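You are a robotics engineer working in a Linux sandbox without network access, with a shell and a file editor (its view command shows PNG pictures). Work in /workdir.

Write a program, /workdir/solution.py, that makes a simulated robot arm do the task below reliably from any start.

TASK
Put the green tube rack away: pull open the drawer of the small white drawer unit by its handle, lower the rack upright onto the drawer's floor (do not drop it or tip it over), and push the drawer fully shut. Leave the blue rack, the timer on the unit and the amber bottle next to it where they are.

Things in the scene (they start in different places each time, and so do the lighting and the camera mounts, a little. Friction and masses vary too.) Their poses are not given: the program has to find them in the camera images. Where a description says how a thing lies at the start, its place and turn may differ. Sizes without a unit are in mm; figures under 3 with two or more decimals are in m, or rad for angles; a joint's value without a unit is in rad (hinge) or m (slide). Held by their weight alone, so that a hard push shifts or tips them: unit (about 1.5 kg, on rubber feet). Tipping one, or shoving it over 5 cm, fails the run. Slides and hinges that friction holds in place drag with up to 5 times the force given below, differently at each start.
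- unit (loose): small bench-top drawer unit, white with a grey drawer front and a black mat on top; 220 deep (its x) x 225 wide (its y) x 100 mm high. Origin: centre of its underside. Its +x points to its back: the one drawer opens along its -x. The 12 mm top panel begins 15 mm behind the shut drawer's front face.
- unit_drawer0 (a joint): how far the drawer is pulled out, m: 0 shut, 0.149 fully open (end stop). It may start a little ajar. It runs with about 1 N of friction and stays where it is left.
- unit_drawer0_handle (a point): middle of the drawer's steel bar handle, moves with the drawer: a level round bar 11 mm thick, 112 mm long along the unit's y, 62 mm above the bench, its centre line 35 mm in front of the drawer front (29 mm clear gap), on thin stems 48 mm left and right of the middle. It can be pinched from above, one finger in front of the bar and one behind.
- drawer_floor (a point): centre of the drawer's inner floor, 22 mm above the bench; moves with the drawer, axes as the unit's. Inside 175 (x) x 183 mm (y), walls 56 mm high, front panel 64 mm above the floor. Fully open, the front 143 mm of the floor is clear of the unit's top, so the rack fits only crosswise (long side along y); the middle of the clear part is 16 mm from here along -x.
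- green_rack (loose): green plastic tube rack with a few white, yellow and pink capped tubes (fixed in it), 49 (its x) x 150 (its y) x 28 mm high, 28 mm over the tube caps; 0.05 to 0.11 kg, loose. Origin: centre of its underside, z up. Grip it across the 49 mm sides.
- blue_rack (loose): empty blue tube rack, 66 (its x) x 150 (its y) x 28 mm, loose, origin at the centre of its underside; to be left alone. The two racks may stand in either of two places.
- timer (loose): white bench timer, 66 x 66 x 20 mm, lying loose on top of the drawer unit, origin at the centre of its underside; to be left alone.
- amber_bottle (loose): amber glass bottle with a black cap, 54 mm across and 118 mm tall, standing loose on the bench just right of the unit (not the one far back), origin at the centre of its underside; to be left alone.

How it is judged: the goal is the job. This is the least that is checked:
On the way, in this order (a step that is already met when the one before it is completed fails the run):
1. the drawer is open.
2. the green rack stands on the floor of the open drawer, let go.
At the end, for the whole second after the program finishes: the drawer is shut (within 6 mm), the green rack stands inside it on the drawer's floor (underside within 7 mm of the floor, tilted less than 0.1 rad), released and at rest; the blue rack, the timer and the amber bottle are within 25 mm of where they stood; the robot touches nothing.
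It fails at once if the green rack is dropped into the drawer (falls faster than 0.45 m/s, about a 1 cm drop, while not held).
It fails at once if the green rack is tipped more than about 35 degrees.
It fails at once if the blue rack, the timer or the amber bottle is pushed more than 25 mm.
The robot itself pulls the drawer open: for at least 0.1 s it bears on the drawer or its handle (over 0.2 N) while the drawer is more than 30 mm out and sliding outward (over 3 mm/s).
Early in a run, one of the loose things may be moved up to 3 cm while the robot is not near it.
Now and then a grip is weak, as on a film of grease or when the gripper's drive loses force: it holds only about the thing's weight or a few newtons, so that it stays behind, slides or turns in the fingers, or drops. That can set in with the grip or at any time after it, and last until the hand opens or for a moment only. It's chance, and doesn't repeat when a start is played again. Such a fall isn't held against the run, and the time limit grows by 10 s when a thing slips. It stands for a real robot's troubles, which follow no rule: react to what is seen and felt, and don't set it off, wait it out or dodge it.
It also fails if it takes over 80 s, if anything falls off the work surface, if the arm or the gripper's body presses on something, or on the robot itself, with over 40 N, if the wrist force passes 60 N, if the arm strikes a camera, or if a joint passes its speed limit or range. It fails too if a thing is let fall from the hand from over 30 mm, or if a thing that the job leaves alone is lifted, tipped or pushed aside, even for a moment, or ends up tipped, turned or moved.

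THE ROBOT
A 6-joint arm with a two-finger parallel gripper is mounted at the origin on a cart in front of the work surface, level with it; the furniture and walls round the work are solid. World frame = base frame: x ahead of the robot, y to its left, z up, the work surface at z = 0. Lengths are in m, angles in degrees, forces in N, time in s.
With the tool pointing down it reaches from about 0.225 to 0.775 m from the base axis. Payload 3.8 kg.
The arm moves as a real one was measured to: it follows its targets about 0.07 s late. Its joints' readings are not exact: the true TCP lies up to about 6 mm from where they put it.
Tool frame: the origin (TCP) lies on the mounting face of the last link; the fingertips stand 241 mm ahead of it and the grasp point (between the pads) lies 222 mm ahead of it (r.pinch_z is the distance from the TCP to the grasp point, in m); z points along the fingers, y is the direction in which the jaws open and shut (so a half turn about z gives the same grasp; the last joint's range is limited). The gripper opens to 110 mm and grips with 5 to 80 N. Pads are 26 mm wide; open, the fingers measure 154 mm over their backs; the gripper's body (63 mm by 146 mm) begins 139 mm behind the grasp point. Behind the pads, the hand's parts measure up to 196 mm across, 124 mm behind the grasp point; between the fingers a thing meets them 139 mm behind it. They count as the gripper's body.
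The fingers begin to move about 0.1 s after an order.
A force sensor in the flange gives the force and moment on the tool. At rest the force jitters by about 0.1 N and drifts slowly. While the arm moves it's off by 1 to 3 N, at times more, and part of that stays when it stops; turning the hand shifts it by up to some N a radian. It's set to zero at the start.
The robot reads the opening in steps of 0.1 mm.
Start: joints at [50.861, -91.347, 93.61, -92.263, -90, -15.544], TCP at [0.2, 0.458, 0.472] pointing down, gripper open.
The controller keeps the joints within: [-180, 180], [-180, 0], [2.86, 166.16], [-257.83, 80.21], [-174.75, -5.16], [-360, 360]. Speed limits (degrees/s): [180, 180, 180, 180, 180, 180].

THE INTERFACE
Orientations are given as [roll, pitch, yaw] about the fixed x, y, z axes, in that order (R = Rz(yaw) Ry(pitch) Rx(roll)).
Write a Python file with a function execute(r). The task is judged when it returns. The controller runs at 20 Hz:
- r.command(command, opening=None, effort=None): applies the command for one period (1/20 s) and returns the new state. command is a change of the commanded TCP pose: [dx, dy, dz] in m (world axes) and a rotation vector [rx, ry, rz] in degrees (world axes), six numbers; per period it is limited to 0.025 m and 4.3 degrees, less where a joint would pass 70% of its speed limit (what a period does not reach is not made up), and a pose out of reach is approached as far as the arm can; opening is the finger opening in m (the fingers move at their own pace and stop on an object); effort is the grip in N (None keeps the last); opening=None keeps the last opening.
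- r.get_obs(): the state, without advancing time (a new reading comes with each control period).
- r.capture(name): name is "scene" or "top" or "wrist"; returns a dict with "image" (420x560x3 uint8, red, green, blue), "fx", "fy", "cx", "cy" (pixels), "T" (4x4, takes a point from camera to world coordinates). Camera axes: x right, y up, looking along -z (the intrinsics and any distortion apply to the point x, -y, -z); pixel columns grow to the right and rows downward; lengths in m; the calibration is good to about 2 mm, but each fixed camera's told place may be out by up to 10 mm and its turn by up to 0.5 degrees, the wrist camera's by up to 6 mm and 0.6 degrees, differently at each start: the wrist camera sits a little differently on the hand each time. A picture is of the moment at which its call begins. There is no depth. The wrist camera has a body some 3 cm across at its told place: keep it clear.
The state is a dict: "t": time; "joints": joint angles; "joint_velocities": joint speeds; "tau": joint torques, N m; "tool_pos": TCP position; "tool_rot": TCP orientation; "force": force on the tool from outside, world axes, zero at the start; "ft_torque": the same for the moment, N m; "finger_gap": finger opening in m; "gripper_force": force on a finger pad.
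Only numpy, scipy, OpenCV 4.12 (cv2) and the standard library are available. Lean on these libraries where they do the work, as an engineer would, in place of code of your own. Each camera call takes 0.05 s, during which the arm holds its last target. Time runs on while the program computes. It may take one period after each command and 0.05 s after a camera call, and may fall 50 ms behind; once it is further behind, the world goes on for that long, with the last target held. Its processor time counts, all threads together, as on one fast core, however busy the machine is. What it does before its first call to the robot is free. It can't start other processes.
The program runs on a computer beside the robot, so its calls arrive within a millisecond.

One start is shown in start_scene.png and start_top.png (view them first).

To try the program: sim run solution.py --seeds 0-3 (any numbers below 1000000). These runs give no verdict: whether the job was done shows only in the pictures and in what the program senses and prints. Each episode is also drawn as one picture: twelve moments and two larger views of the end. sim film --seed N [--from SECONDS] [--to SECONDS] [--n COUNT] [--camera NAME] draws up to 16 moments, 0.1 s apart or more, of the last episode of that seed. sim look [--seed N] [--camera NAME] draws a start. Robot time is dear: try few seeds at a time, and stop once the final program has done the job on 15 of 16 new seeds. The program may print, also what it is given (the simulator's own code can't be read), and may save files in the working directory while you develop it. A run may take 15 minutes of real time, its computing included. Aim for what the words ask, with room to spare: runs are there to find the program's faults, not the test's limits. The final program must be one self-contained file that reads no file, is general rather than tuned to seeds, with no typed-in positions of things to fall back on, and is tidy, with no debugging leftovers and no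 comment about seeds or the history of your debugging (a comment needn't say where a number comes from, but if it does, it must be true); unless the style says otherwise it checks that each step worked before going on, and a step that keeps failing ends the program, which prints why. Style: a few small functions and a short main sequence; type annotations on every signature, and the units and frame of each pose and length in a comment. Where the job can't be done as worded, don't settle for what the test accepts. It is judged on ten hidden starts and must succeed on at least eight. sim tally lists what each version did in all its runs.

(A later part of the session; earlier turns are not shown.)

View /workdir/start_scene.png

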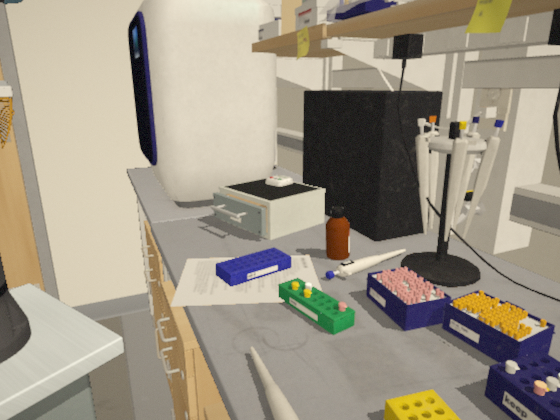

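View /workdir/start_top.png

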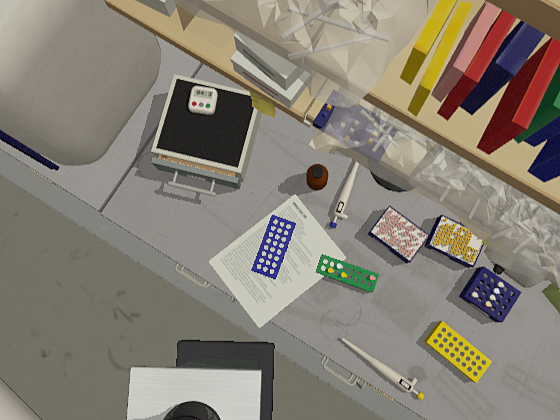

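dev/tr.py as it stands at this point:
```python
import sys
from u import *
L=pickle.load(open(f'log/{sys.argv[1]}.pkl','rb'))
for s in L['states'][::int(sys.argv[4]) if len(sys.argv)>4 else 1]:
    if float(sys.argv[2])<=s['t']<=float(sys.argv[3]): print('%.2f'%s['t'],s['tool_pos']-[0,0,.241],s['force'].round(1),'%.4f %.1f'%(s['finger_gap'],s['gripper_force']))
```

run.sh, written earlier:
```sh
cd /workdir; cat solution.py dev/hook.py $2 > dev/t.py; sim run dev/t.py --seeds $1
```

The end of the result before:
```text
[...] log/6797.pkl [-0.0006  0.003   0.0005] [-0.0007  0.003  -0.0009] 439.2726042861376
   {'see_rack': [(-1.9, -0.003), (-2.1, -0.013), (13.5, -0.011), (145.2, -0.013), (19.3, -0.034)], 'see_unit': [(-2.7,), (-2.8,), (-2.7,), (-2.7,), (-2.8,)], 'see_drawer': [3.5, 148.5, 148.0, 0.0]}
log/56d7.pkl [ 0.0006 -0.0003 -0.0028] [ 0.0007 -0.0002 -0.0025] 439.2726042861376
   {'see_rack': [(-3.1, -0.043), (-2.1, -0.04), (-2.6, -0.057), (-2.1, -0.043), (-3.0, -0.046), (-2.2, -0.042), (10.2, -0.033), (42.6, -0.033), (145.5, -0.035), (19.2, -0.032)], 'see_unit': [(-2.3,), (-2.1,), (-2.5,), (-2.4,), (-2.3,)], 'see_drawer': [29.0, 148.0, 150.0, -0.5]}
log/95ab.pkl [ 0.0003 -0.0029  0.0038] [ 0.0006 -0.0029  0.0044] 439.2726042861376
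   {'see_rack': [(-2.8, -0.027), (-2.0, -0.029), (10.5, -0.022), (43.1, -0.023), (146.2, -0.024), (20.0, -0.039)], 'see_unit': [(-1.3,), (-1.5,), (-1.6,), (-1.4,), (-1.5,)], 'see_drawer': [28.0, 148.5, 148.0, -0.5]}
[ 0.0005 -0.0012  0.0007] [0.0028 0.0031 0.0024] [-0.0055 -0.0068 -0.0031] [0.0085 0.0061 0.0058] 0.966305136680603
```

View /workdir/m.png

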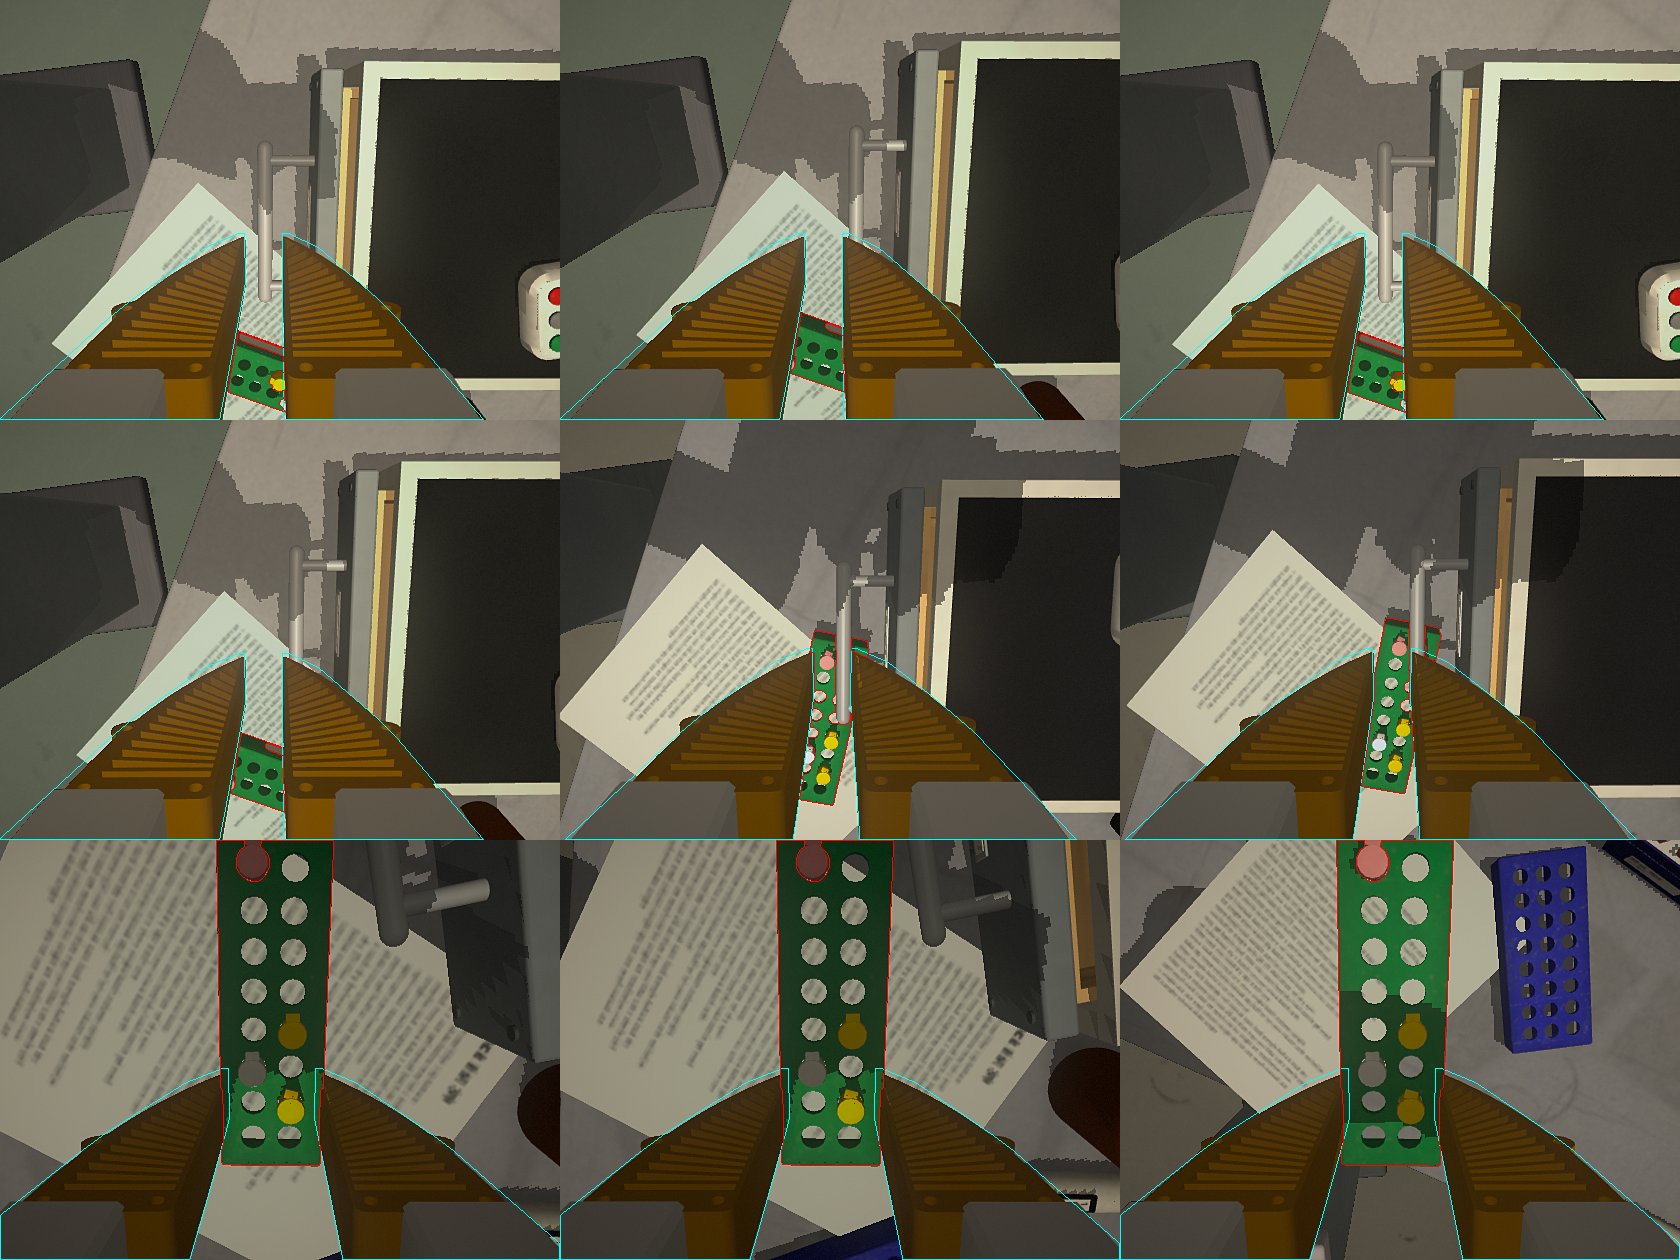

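```bash
cd /workdir; for s in 153 190 3; do bash dev/run.sh $s | grep -v -e held_firmly.True -e exit_from -e survey; done
```

```text
seed 153: ran (65.73 s, 0.33 s of it while the program computed)
  peaks (forces smoothed over 0.04 s; joint_speed as a share of its limit): {'wrist_N': 8.62, 'joint_speed': 0.31}
  printed:
    0.1 camera_correction [-0.0009 -0.0014 -0.0012]
    0.1 drawer_room -0.09107117362009268 tip [0.2001 0.4582 0.2314] dF 0.0 gf 0.0
    4.5 see_unit [ 0.6645 -0.1225 -0.0009 -0.1371 -0.    ]
    5.0 see_unit [ 0.6644 -0.1224 -0.0007 -0.1368 -0.    ]
    5.0 see_drawer 0.007000000000000011
    6.3 see_rack [ 0.4864 -0.1808 -0.0022 -0.3374 -0.0303]
    6.3 drawer_room -0.08931805611715239 tip [ 0.4766 -0.1566  0.15  ] dF 0.0 gf 0.0
    6.4 parking_spot [ 0.3514 -0.2408 -0.0007 -1.6464] tip [ 0.4766 -0.1566  0.15  ] dF 0.0 gf 0.0
    6.7 choose_grasp [ 0.4716 -0.2231  0.0041 -0.3374] tip [ 0.4766 -0.1566  0.15  ] dF 0.0 gf 0.0
    8.2 see_rack [ 0.4874 -0.1794 -0.001  -0.3371 -0.0224]
    8.2 choose_grasp [ 0.4726 -0.2217  0.005  -0.3371] tip [ 0.4716 -0.2231  0.047 ] dF 0.0 gf 0.0
    10.0 grip 0.045540000000000004 tip [ 0.4726 -0.2217  0.005 ] dF 1.0 gf 35.0
    11.5 see_rack [ 0.4532 -0.1757  0.0084 -0.3371 -0.0375]
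    11.5 held_firmly False tip [ 0.4388 -0.2171  0.0169] dF 0.8 gf 10.5
    The grip on the rack is weak.
    11.8 see_rack [ 0.4533 -0.1758  0.0063 -0.3376 -0.1224]
    14.0 touch None tip [ 0.4391 -0.216   0.0054] dF 2.2 gf 9.9
    14.3 grip 0.047256000000000006 tip [ 0.4391 -0.216   0.0057] dF 1.3 gf 5.0
    14.6 touch None tip [ 0.4391 -0.216   0.0062] dF 0.5 gf 5.0
    16.9 see_rack [ 0.4536 -0.174  -0.0017 -0.3394 -0.0304]
    17.6 see_rack [ 0.453  -0.1747 -0.0023 -0.3384 -0.039 ]
    17.6 drawer_room -0.08144145508445055 tip [ 0.4537 -0.1739  0.15  ] dF 0.0 gf 0.0
    17.7 parking_spot [ 0.348  -0.2347 -0.0007 -0.0766] tip [ 0.4537 -0.174   0.15  ] dF 0.0 gf 0.0
    18.0 choose_grasp [ 0.453  -0.1746  0.0026 -0.3384] tip [ 0.4536 -0.174   0.15  ] dF 0.0 gf 0.0
    19.2 see_rack [ 0.4532 -0.1742 -0.0016 -0.3387 -0.0359]
    19.2 choose_grasp [ 0.4533 -0.174   0.0034 -0.3387] tip [ 0.4531 -0.1746  0.047 ] dF 0.0 gf 0.0
    21.1 grip 0.045276000000000004 tip [ 0.4533 -0.174   0.0034] dF 0.6 gf 35.0
    21.8 see_rack [ 0.4533 -0.1738  0.011  -0.3385 -0.022 ]
    22.8 see_rack [ 0.4533 -0.1738  0.0425 -0.3385 -0.0224]
    24.6 see_rack [ 0.3479 -0.2346  0.1456 -0.0768 -0.0221]
    28.4 touch None tip [ 0.3481 -0.2349  0.0033] dF 8.9 gf 35.0
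    30.8 see_rack [ 0.348  -0.2357 -0.0023 -0.0764 -0.0292]
    30.8 drawer_room 0.016610590998127006 tip [ 0.348  -0.2349  0.15  ] dF 0.0 gf 0.0
    32.3 see_unit [ 0.6645 -0.1224 -0.001  -0.1368 -0.    ]
    32.3 see_drawer 0.007000000000000011
    34.8 grip 0.007524 tip [ 0.5139 -0.1017  0.048 ] dF 0.9 gf 15.0
    40.0 see_unit [ 0.6644 -0.1223 -0.0008 -0.1367 -0.    ]
    40.0 see_drawer 0.14750000000000013
    42.0 see_rack [ 0.348  -0.2358 -0.0023 -0.0766 -0.0296]
    42.3 choose_grasp [ 0.348  -0.2356  0.0027 -0.0766] tip [ 0.348  -0.2357  0.15  ] dF 0.0 gf 0.0
    43.3 see_rack [ 0.3481 -0.235  -0.0016 -0.0761 -0.0283]
    43.3 choose_grasp [ 0.3481 -0.2349  0.0034 -0.0761] tip [ 0.348  -0.2356  0.047 ] dF 0.0 gf 0.0
    45.1 grip 0.045276000000000004 tip [ 0.3481 -0.2349  0.0033] dF 0.9 gf 35.0
    45.8 see_rack [ 0.3481 -0.2346  0.011  -0.0763 -0.0198]
    46.8 see_rack [ 0.3481 -0.2346  0.0427 -0.0764 -0.02  ]
    49.1 see_unit [ 0.6645 -0.1224 -0.0012 -0.1374 -0.    ]
    49.3 see_rack [ 0.5    -0.0994  0.1457 -0.1367 -0.0181]
    52.9 touch None tip [ 0.5001 -0.0999  0.0252] dF 3.0 gf 10.2
    55.1 see_rack [ 0.5    -0.1002  0.0213 -0.1381 -0.0136]
    55.6 see_unit [ 0.6645 -0.1224 -0.001  -0.1367 -0.    ]
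    55.6 see_drawer 0.14750000000000013
    58.7 grip 0.007524 tip [ 0.3747 -0.0825  0.048 ] dF 1.2 gf 15.0
    62.1 touch None tip [ 0.5218 -0.1026  0.0478] dF 7.9 gf 15.0
    64.4 see_unit [ 0.6644 -0.1225 -0.0009 -0.1375 -0.    ]
    64.4 see_drawer -0.0004999999999999952
    The rack is in the drawer and the drawer is shut.
    /workdir/dev/log/a4b0.pkl
seed 153 drawn, picture: /workdir/pics/film_11_153.png
1 run
seed 190: ran (55.41 s, 0.26 s of it while the program computed)
  peaks (forces smoothed over 0.04 s; joint_speed as a share of its limit): {'wrist_N': 9.84, 'joint_speed': 0.46}
  printed:
    0.1 camera_correction [0.0037 0.0012 0.0018]
    0.1 drawer_room 0.008496920378583989 tip [0.2001 0.4582 0.2314] dF 0.0 gf 0.0
    4.1 see_unit [ 0.6163 -0.0645 -0.0029 -0.1346  0.    ]
    4.7 see_unit [ 0.6162 -0.0646 -0.0029 -0.1345  0.    ]
    4.7 see_drawer 0.009500000000000014
    7.1 see_rack [ 0.4452 -0.1996 -0.0034  1.05   -0.0247]
    7.1 drawer_room -0.005165777343900557 tip [ 0.4451 -0.2067  0.15  ] dF 0.0 gf 0.0
    7.3 parking_spot [ 0.4152 -0.2146 -0.0029  0.7882] tip [ 0.4451 -0.2067  0.15  ] dF 0.0 gf 0.0
    7.5 choose_grasp [ 0.4321 -0.1921  0.0012  1.05  ] tip [ 0.4451 -0.2067  0.15  ] dF 0.0 gf 0.0
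    8.8 see_rack [ 0.4452 -0.199  -0.002   1.0512 -0.0168]
    8.8 choose_grasp [ 0.4321 -0.1915  0.0028  1.0512] tip [ 0.4321 -0.1921  0.047 ] dF 0.0 gf 0.0
    10.7 grip 0.045540000000000004 tip [ 0.4321 -0.1915  0.0027] dF 0.9 gf 35.0
    11.4 see_rack [ 0.445  -0.1988  0.0093  1.0507  0.0122]
    12.4 see_rack [ 0.445  -0.1988  0.0416  1.0507  0.0117]
    13.9 see_rack [ 0.4258 -0.2251  0.1447  0.7883  0.0098]
    17.8 touch None tip [ 0.4046 -0.2042  0.0026] dF 11.5 gf 35.0
    20.2 see_rack [ 0.4147 -0.2156 -0.0033  0.7893 -0.016 ]
    20.2 drawer_room 0.01402780415291631 tip [ 0.4046 -0.2041  0.15  ] dF 0.0 gf 0.0
    21.9 see_unit [ 0.6162 -0.0646 -0.003  -0.135   0.    ]
    21.9 see_drawer 0.009500000000000014
    24.4 grip 0.008316 tip [ 0.4631 -0.0438  0.046 ] dF 1.0 gf 15.0
    29.5 see_unit [ 0.6161 -0.0644 -0.0028 -0.1351  0.    ]
    29.5 see_drawer 0.14950000000000013
    31.7 see_rack [ 0.4145 -0.2152 -0.0018  0.788  -0.0037]
    31.9 choose_grasp [ 0.4145 -0.2152  0.0032  0.788 ] tip [ 0.4147 -0.2156  0.15  ] dF 0.0 gf 0.0
    33.2 see_rack [ 0.4153 -0.215  -0.0017  0.7883 -0.0132]
    33.2 choose_grasp [ 0.4153 -0.2149  0.0033  0.7883] tip [ 0.4145 -0.2152  0.047 ] dF 0.0 gf 0.0
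    35.0 grip 0.045540000000000004 tip [ 0.4153 -0.2149  0.0032] dF 0.5 gf 35.0
    35.7 see_rack [ 0.4156 -0.215   0.0106  0.7885 -0.0037]
    36.7 see_rack [ 0.4156 -0.215   0.0424  0.7889 -0.0056]
    39.1 see_unit [ 0.6162 -0.0645 -0.0031 -0.1356  0.    ]
    39.3 see_rack [ 0.4517 -0.0424  0.1455 -0.1349 -0.002 ]
    42.6 touch None tip [ 0.4516 -0.0417  0.0251] dF 7.0 gf 35.0
    44.8 see_rack [ 0.4509 -0.0423  0.0204 -0.1365 -0.0152]
    45.3 see_unit [ 0.6161 -0.0646 -0.0029 -0.135   0.    ]
    45.3 see_drawer 0.14900000000000013
    48.4 grip 0.008316 tip [ 0.3248 -0.025   0.0461] dF 4.4 gf 15.0
    51.8 touch None tip [ 0.4731 -0.0449  0.0461] dF 6.4 gf 15.0
    54.0 see_unit [ 0.6161 -0.0646 -0.003  -0.1353  0.    ]
    54.0 see_drawer 5.204170427930421e-18
    The rack is in the drawer and the drawer is shut.
    /workdir/dev/log/d245.pkl
seed 190 drawn, picture: /workdir/pics/film_12_190.png
1 run
seed 3: ran (56.42 s, 0.22 s of it while the program computed)
  peaks (forces smoothed over 0.04 s; joint_speed as a share of its limit): {'wrist_N': 8.19, 'joint_speed': 0.25}
  printed:
    0.1 camera_correction [ 0.0007 -0.0002 -0.0025]
    0.1 drawer_room -0.004304428776800456 tip [0.2001 0.4582 0.2314] dF 0.0 gf 0.0
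    4.2 see_unit [ 0.7137 -0.0308 -0.0023 -0.1896 -0.    ]
    4.2 see_drawer 0.029000000000000033
    6.8 see_rack [ 0.4744 -0.1516 -0.0029 -1.4319 -0.0429]
    6.8 drawer_room 0.001105177315707584 tip [ 0.4604 -0.1523  0.15  ] dF 0.0 gf 0.0
    6.9 parking_spot [ 0.4294 -0.1816 -0.0023 -1.4319] tip [ 0.4604 -0.1523  0.15  ] dF 0.0 gf 0.0
    7.2 choose_grasp [ 0.4746 -0.1516  0.0021 -1.4319] tip [ 0.4604 -0.1523  0.15  ] dF 0.0 gf 0.0
    8.5 see_rack [ 0.475  -0.1519 -0.0023 -1.4317 -0.0355]
    8.5 choose_grasp [ 0.4752 -0.1519  0.0027 -1.4317] tip [ 0.4746 -0.1516  0.047 ] dF 0.0 gf 0.0
    10.3 grip 0.045540000000000004 tip [ 0.4752 -0.1519  0.0027] dF 0.7 gf 35.0
    11.0 see_rack [ 0.4754 -0.1521  0.0104 -1.4312 -0.0318]
    12.0 see_rack [ 0.4753 -0.1521  0.0426 -1.4315 -0.0323]
    13.5 see_rack [ 0.4296 -0.1818  0.1457 -1.4319 -0.033 ]
    17.4 touch None tip [ 0.4291 -0.1815  0.0026] dF 7.9 gf 35.0
    19.8 see_rack [ 0.428  -0.1811 -0.0037 -1.4307 -0.043 ]
    19.8 drawer_room 0.026766181191911084 tip [ 0.4291 -0.1814  0.15  ] dF 0.0 gf 0.0
    21.9 see_unit [ 0.7136 -0.0307 -0.0024 -0.1894 -0.    ]
    21.9 see_drawer 0.029000000000000033
    24.4 grip 0.008316 tip [0.5427 0.002  0.0466] dF 0.4 gf 15.0
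    29.3 see_unit [ 0.7135 -0.0307 -0.0024 -0.1889 -0.    ]
    29.3 see_drawer 0.14850000000000013
    31.8 see_rack [ 0.4279 -0.1811 -0.0037 -1.4323 -0.0316]
    32.1 choose_grasp [ 0.4281 -0.1811  0.0013 -1.4323] tip [ 0.428  -0.1811  0.15  ] dF 0.0 gf 0.0
    33.3 see_rack [ 0.4289 -0.1814 -0.0023 -1.4318 -0.0351]
    33.3 choose_grasp [ 0.429  -0.1814  0.0027 -1.4318] tip [ 0.4281 -0.1811  0.047 ] dF 0.0 gf 0.0
    35.2 grip 0.045540000000000004 tip [ 0.429  -0.1814  0.0027] dF 0.8 gf 35.0
    35.9 see_rack [ 0.4293 -0.1815  0.0104 -1.4316 -0.0328]
    36.9 see_rack [ 0.4293 -0.1815  0.0427 -1.4314 -0.0326]
    39.7 see_unit [ 0.7136 -0.0307 -0.0026 -0.1891 -0.    ]
    39.9 see_rack [ 0.5507  0.0008  0.1456 -0.1883 -0.035 ]
    43.6 touch None tip [0.5504 0.0002 0.0245] dF 7.0 gf 35.0
    45.8 see_rack [ 0.5497 -0.0001  0.0192 -0.1892 -0.0338]
    46.3 see_unit [ 0.7135 -0.0307 -0.0024 -0.1892 -0.    ]
    46.3 see_drawer 0.14850000000000013
    49.4 grip 0.008316 tip [0.4253 0.0245 0.0466] dF 1.6 gf 15.0
    52.8 touch None tip [ 0.5721 -0.0033  0.0465] dF 7.4 gf 15.0
    55.1 see_unit [ 0.7136 -0.0308 -0.0023 -0.1888 -0.    ]
    55.1 see_drawer -0.0004999999999999952
    The rack is in the drawer and the drawer is shut.
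    /workdir/dev/log/87ea.pkl
seed 3 drawn, picture: /workdir/pics/film_13_3.png
1 run
```

View /workdir/pics/film_11_153.png

```bash
cd /workdir/dev; python3 tr.py a4b0 9.8 15 3; echo; python3 tr.py a4b0 48 53.3 3
```

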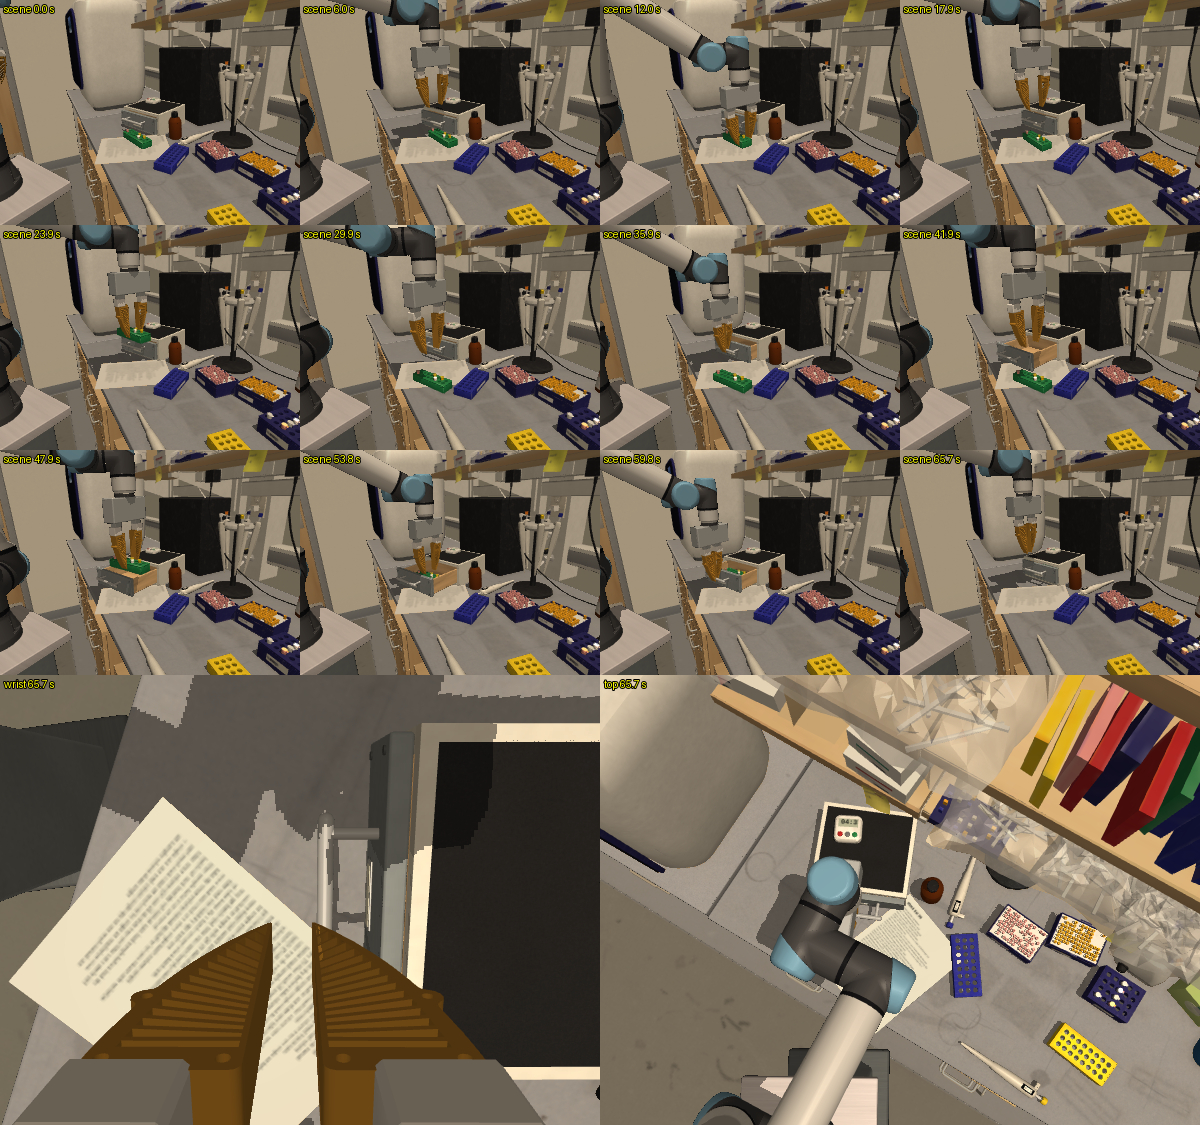

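```text
9.83 [ 0.4726 -0.2217  0.0049] [ 0.3 -0.6  0. ] 0.0579 0.0
9.98 [ 0.4726 -0.2217  0.005 ] [ 0.3 -0.7  0.2] 0.0455 35.0
10.13 [ 0.4725 -0.2217  0.0053] [ 0.5 -0.7 -1. ] 0.0455 35.0
10.28 [ 0.4726 -0.2217  0.0094] [-0.3 -0.4 -1.3] 0.0455 35.0
10.43 [ 0.4726 -0.2217  0.0151] [-0.4 -0.7 -0.8] 0.0455 35.0
10.58 [ 0.4722 -0.2217  0.017 ] [ 1.4 -0.2 -1.1] 0.0455 35.0
10.73 [ 0.468  -0.2211  0.0169] [ 1.8 -0.5 -1.8] 0.0455 35.0
10.88 [ 0.4597 -0.22    0.0169] [ 0.3 -1.7 -1.8] 0.0455 35.0
11.03 [ 0.45   -0.2186  0.0169] [-0.   0.6 -1.7] 0.0455 35.0
11.18 [ 0.4422 -0.2175  0.0169] [ 0.2 -0.2 -1.1] 0.0455 35.0
11.33 [ 0.4389 -0.2171  0.017 ] [ 0.3 -0.4 -0.6] 0.0455 35.0
11.48 [ 0.4388 -0.2171  0.0169] [ 0.3 -0.5 -0.2] 0.0462 15.8
11.68 [ 0.4388 -0.2171  0.0169] [ 0.3 -0.5  0.1] 0.0467 9.9
11.88 [ 0.4388 -0.2169  0.017 ] [ 0.1 -0.7 -0.1] 0.0467 9.9
12.03 [ 0.439  -0.2162  0.0169] [ 0.4 -0.5 -0.6] 0.0467 9.9
12.18 [ 0.4391 -0.216   0.017 ] [ 0.5 -0.1 -0.6] 0.0467 9.9
12.33 [ 0.4391 -0.216   0.017 ] [ 0.3 -0.2 -0.6] 0.0467 9.9
12.48 [ 0.4391 -0.216   0.0169] [ 0.3 -0.2 -0.1] 0.0467 9.9
12.63 [ 0.4391 -0.216   0.0159] [-0.3 -0.2 -0.6] 0.0467 9.9
12.78 [ 0.4391 -0.216   0.0147] [ 0.5 -0.5 -0.7] 0.0467 9.9
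12.93 [ 0.4391 -0.216   0.0135] [ 0.1 -0.4 -1.1] 0.0467 9.9
13.08 [ 0.4391 -0.216   0.0123] [ 0.6 -0.1 -1.4] 0.0467 9.9
13.23 [ 0.4391 -0.216   0.0111] [ 0.3 -0.3 -1.2] 0.0467 9.9
13.38 [ 0.4391 -0.216   0.01  ] [ 0.8 -0.4 -0.5] 0.0467 9.9
13.53 [ 0.4391 -0.216   0.0088] [ 0.7  0.2 -0.6] 0.0467 9.9
13.68 [ 0.4391 -0.216   0.0076] [ 0.5 -0.4 -0.7] 0.0467 9.9
13.83 [ 0.4391 -0.216   0.0064] [ 0.4 -0.7  1.4] 0.0467 9.9
13.98 [ 0.4391 -0.216   0.0054] [ 0.2 -0.2  1. ] 0.0467 9.9
14.13 [ 0.4391 -0.216   0.0057] [-0.  -0.1 -0. ] 0.0473 5.0
14.28 [ 0.4391 -0.216   0.0057] [ 0.1 -0.1  0.1] 0.0473 5.0
14.43 [ 0.4391 -0.216   0.0057] [0.2 0.2 0. ] 0.0473 5.0
14.58 [ 0.4391 -0.216   0.0059] [-0.1  0.  -0.3] 0.0473 5.0
14.73 [ 0.4391 -0.216   0.0066] [ 0.3 -0.8 -0.6] 0.0466 11.9
14.88 [ 0.4391 -0.216   0.0066] [ 0.3 -0.6 -0.1] 0.0574 0.0

48.03 [ 0.3817 -0.2051  0.15  ] [-1.  -0.2 -0.5] 0.0453 35.0
48.18 [ 0.4078 -0.1819  0.15  ] [-0.3 -0.6 -0.6] 0.0453 35.0
48.33 [ 0.4361 -0.1567  0.15  ] [-2.3 -0.8  0.1] 0.0453 35.0
48.48 [ 0.4627 -0.1329  0.15  ] [-0.7  1.5 -1.9] 0.0453 35.0
48.63 [ 0.4839 -0.114   0.1499] [-0.3  0.2 -0.5] 0.0453 35.0
48.78 [ 0.4967 -0.1025  0.1499] [0.4 0.4 0.1] 0.0453 35.0
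48.93 [ 0.5    -0.0996  0.1499] [ 0.2 -0.1 -0.6] 0.0453 35.0
49.13 [ 0.5    -0.0997  0.1499] [ 0.1 -0.4 -0.6] 0.0453 35.0
49.28 [ 0.5    -0.0997  0.1499] [ 0.2 -0.2 -0.4] 0.0453 35.0
49.48 [ 0.5    -0.0998  0.1499] [ 0.2 -0.4 -0.4] 0.0453 35.0
49.63 [ 0.5    -0.0999  0.1499] [ 0.4 -0.1 -0.9] 0.0453 35.0
49.78 [ 0.5001 -0.0999  0.1499] [ 0.1  0.  -1.1] 0.0453 35.0
49.93 [ 0.5001 -0.0999  0.149 ] [ 1.  -0.  -0.8] 0.0453 35.0
50.08 [ 0.5    -0.0999  0.144 ] [ 0.2 -1.4  0.3] 0.0453 35.0
50.23 [ 0.5001 -0.0999  0.1348] [-0.2  0.4 -0.5] 0.0453 35.0
50.38 [ 0.5001 -0.0999  0.1221] [-0.4 -0.2 -1.2] 0.0467 12.0
50.53 [ 0.5001 -0.0999  0.107 ] [ 0.2  0.7 -0.6] 0.0469 10.2
50.68 [ 0.5001 -0.0999  0.0907] [ 0.9 -0.5 -1.5] 0.0469 10.2
50.83 [ 0.5001 -0.0999  0.0745] [ 1.4  0.  -0.9] 0.0469 10.2
50.98 [ 0.5    -0.0999  0.0597] [ 1.6 -1.1 -0.3] 0.0469 10.2
51.13 [ 0.5    -0.0999  0.0476] [-0.2  0.2 -1.4] 0.0469 10.2
51.28 [ 0.5    -0.0999  0.0391] [ 0.4 -0.5 -1.9] 0.0469 10.2
51.43 [ 0.5    -0.0999  0.0348] [-0.2  1.  -1.8] 0.0469 10.2
51.58 [ 0.5    -0.0999  0.0344] [-0.6  0.6 -1.1] 0.0469 10.2
51.73 [ 0.5    -0.0999  0.0341] [ 0.4  0.7 -0.9] 0.0469 10.2
51.88 [ 0.5    -0.0999  0.0329] [ 0.8  0.2 -0.7] 0.0469 10.2
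52.03 [ 0.5    -0.0999  0.0317] [ 0.5 -0.4 -1.5] 0.0469 10.2
52.18 [ 0.5    -0.0999  0.0306] [ 0.1  0.  -1.4] 0.0469 10.2
52.33 [ 0.5    -0.0999  0.0294] [ 0.1  0.2 -0.5] 0.0469 10.2
52.48 [ 0.5    -0.0999  0.0282] [-0.1 -0.8 -0.7] 0.0469 10.2
52.63 [ 0.5    -0.0999  0.027 ] [-0.6  0.2 -0.2] 0.0469 10.2
52.78 [ 0.5    -0.0999  0.0258] [-0.7  0.  -0.3] 0.0469 10.2
52.93 [ 0.5001 -0.0999  0.0253] [ 0.5 -0.4 -0.4] 0.0469 10.2
53.08 [ 0.5001 -0.0999  0.0255] [ 0.3 -0.5  0.7] 0.0564 0.0
53.23 [ 0.5001 -0.0999  0.0255] [ 0.2 -0.2  0.6] 0.0579 0.0
```

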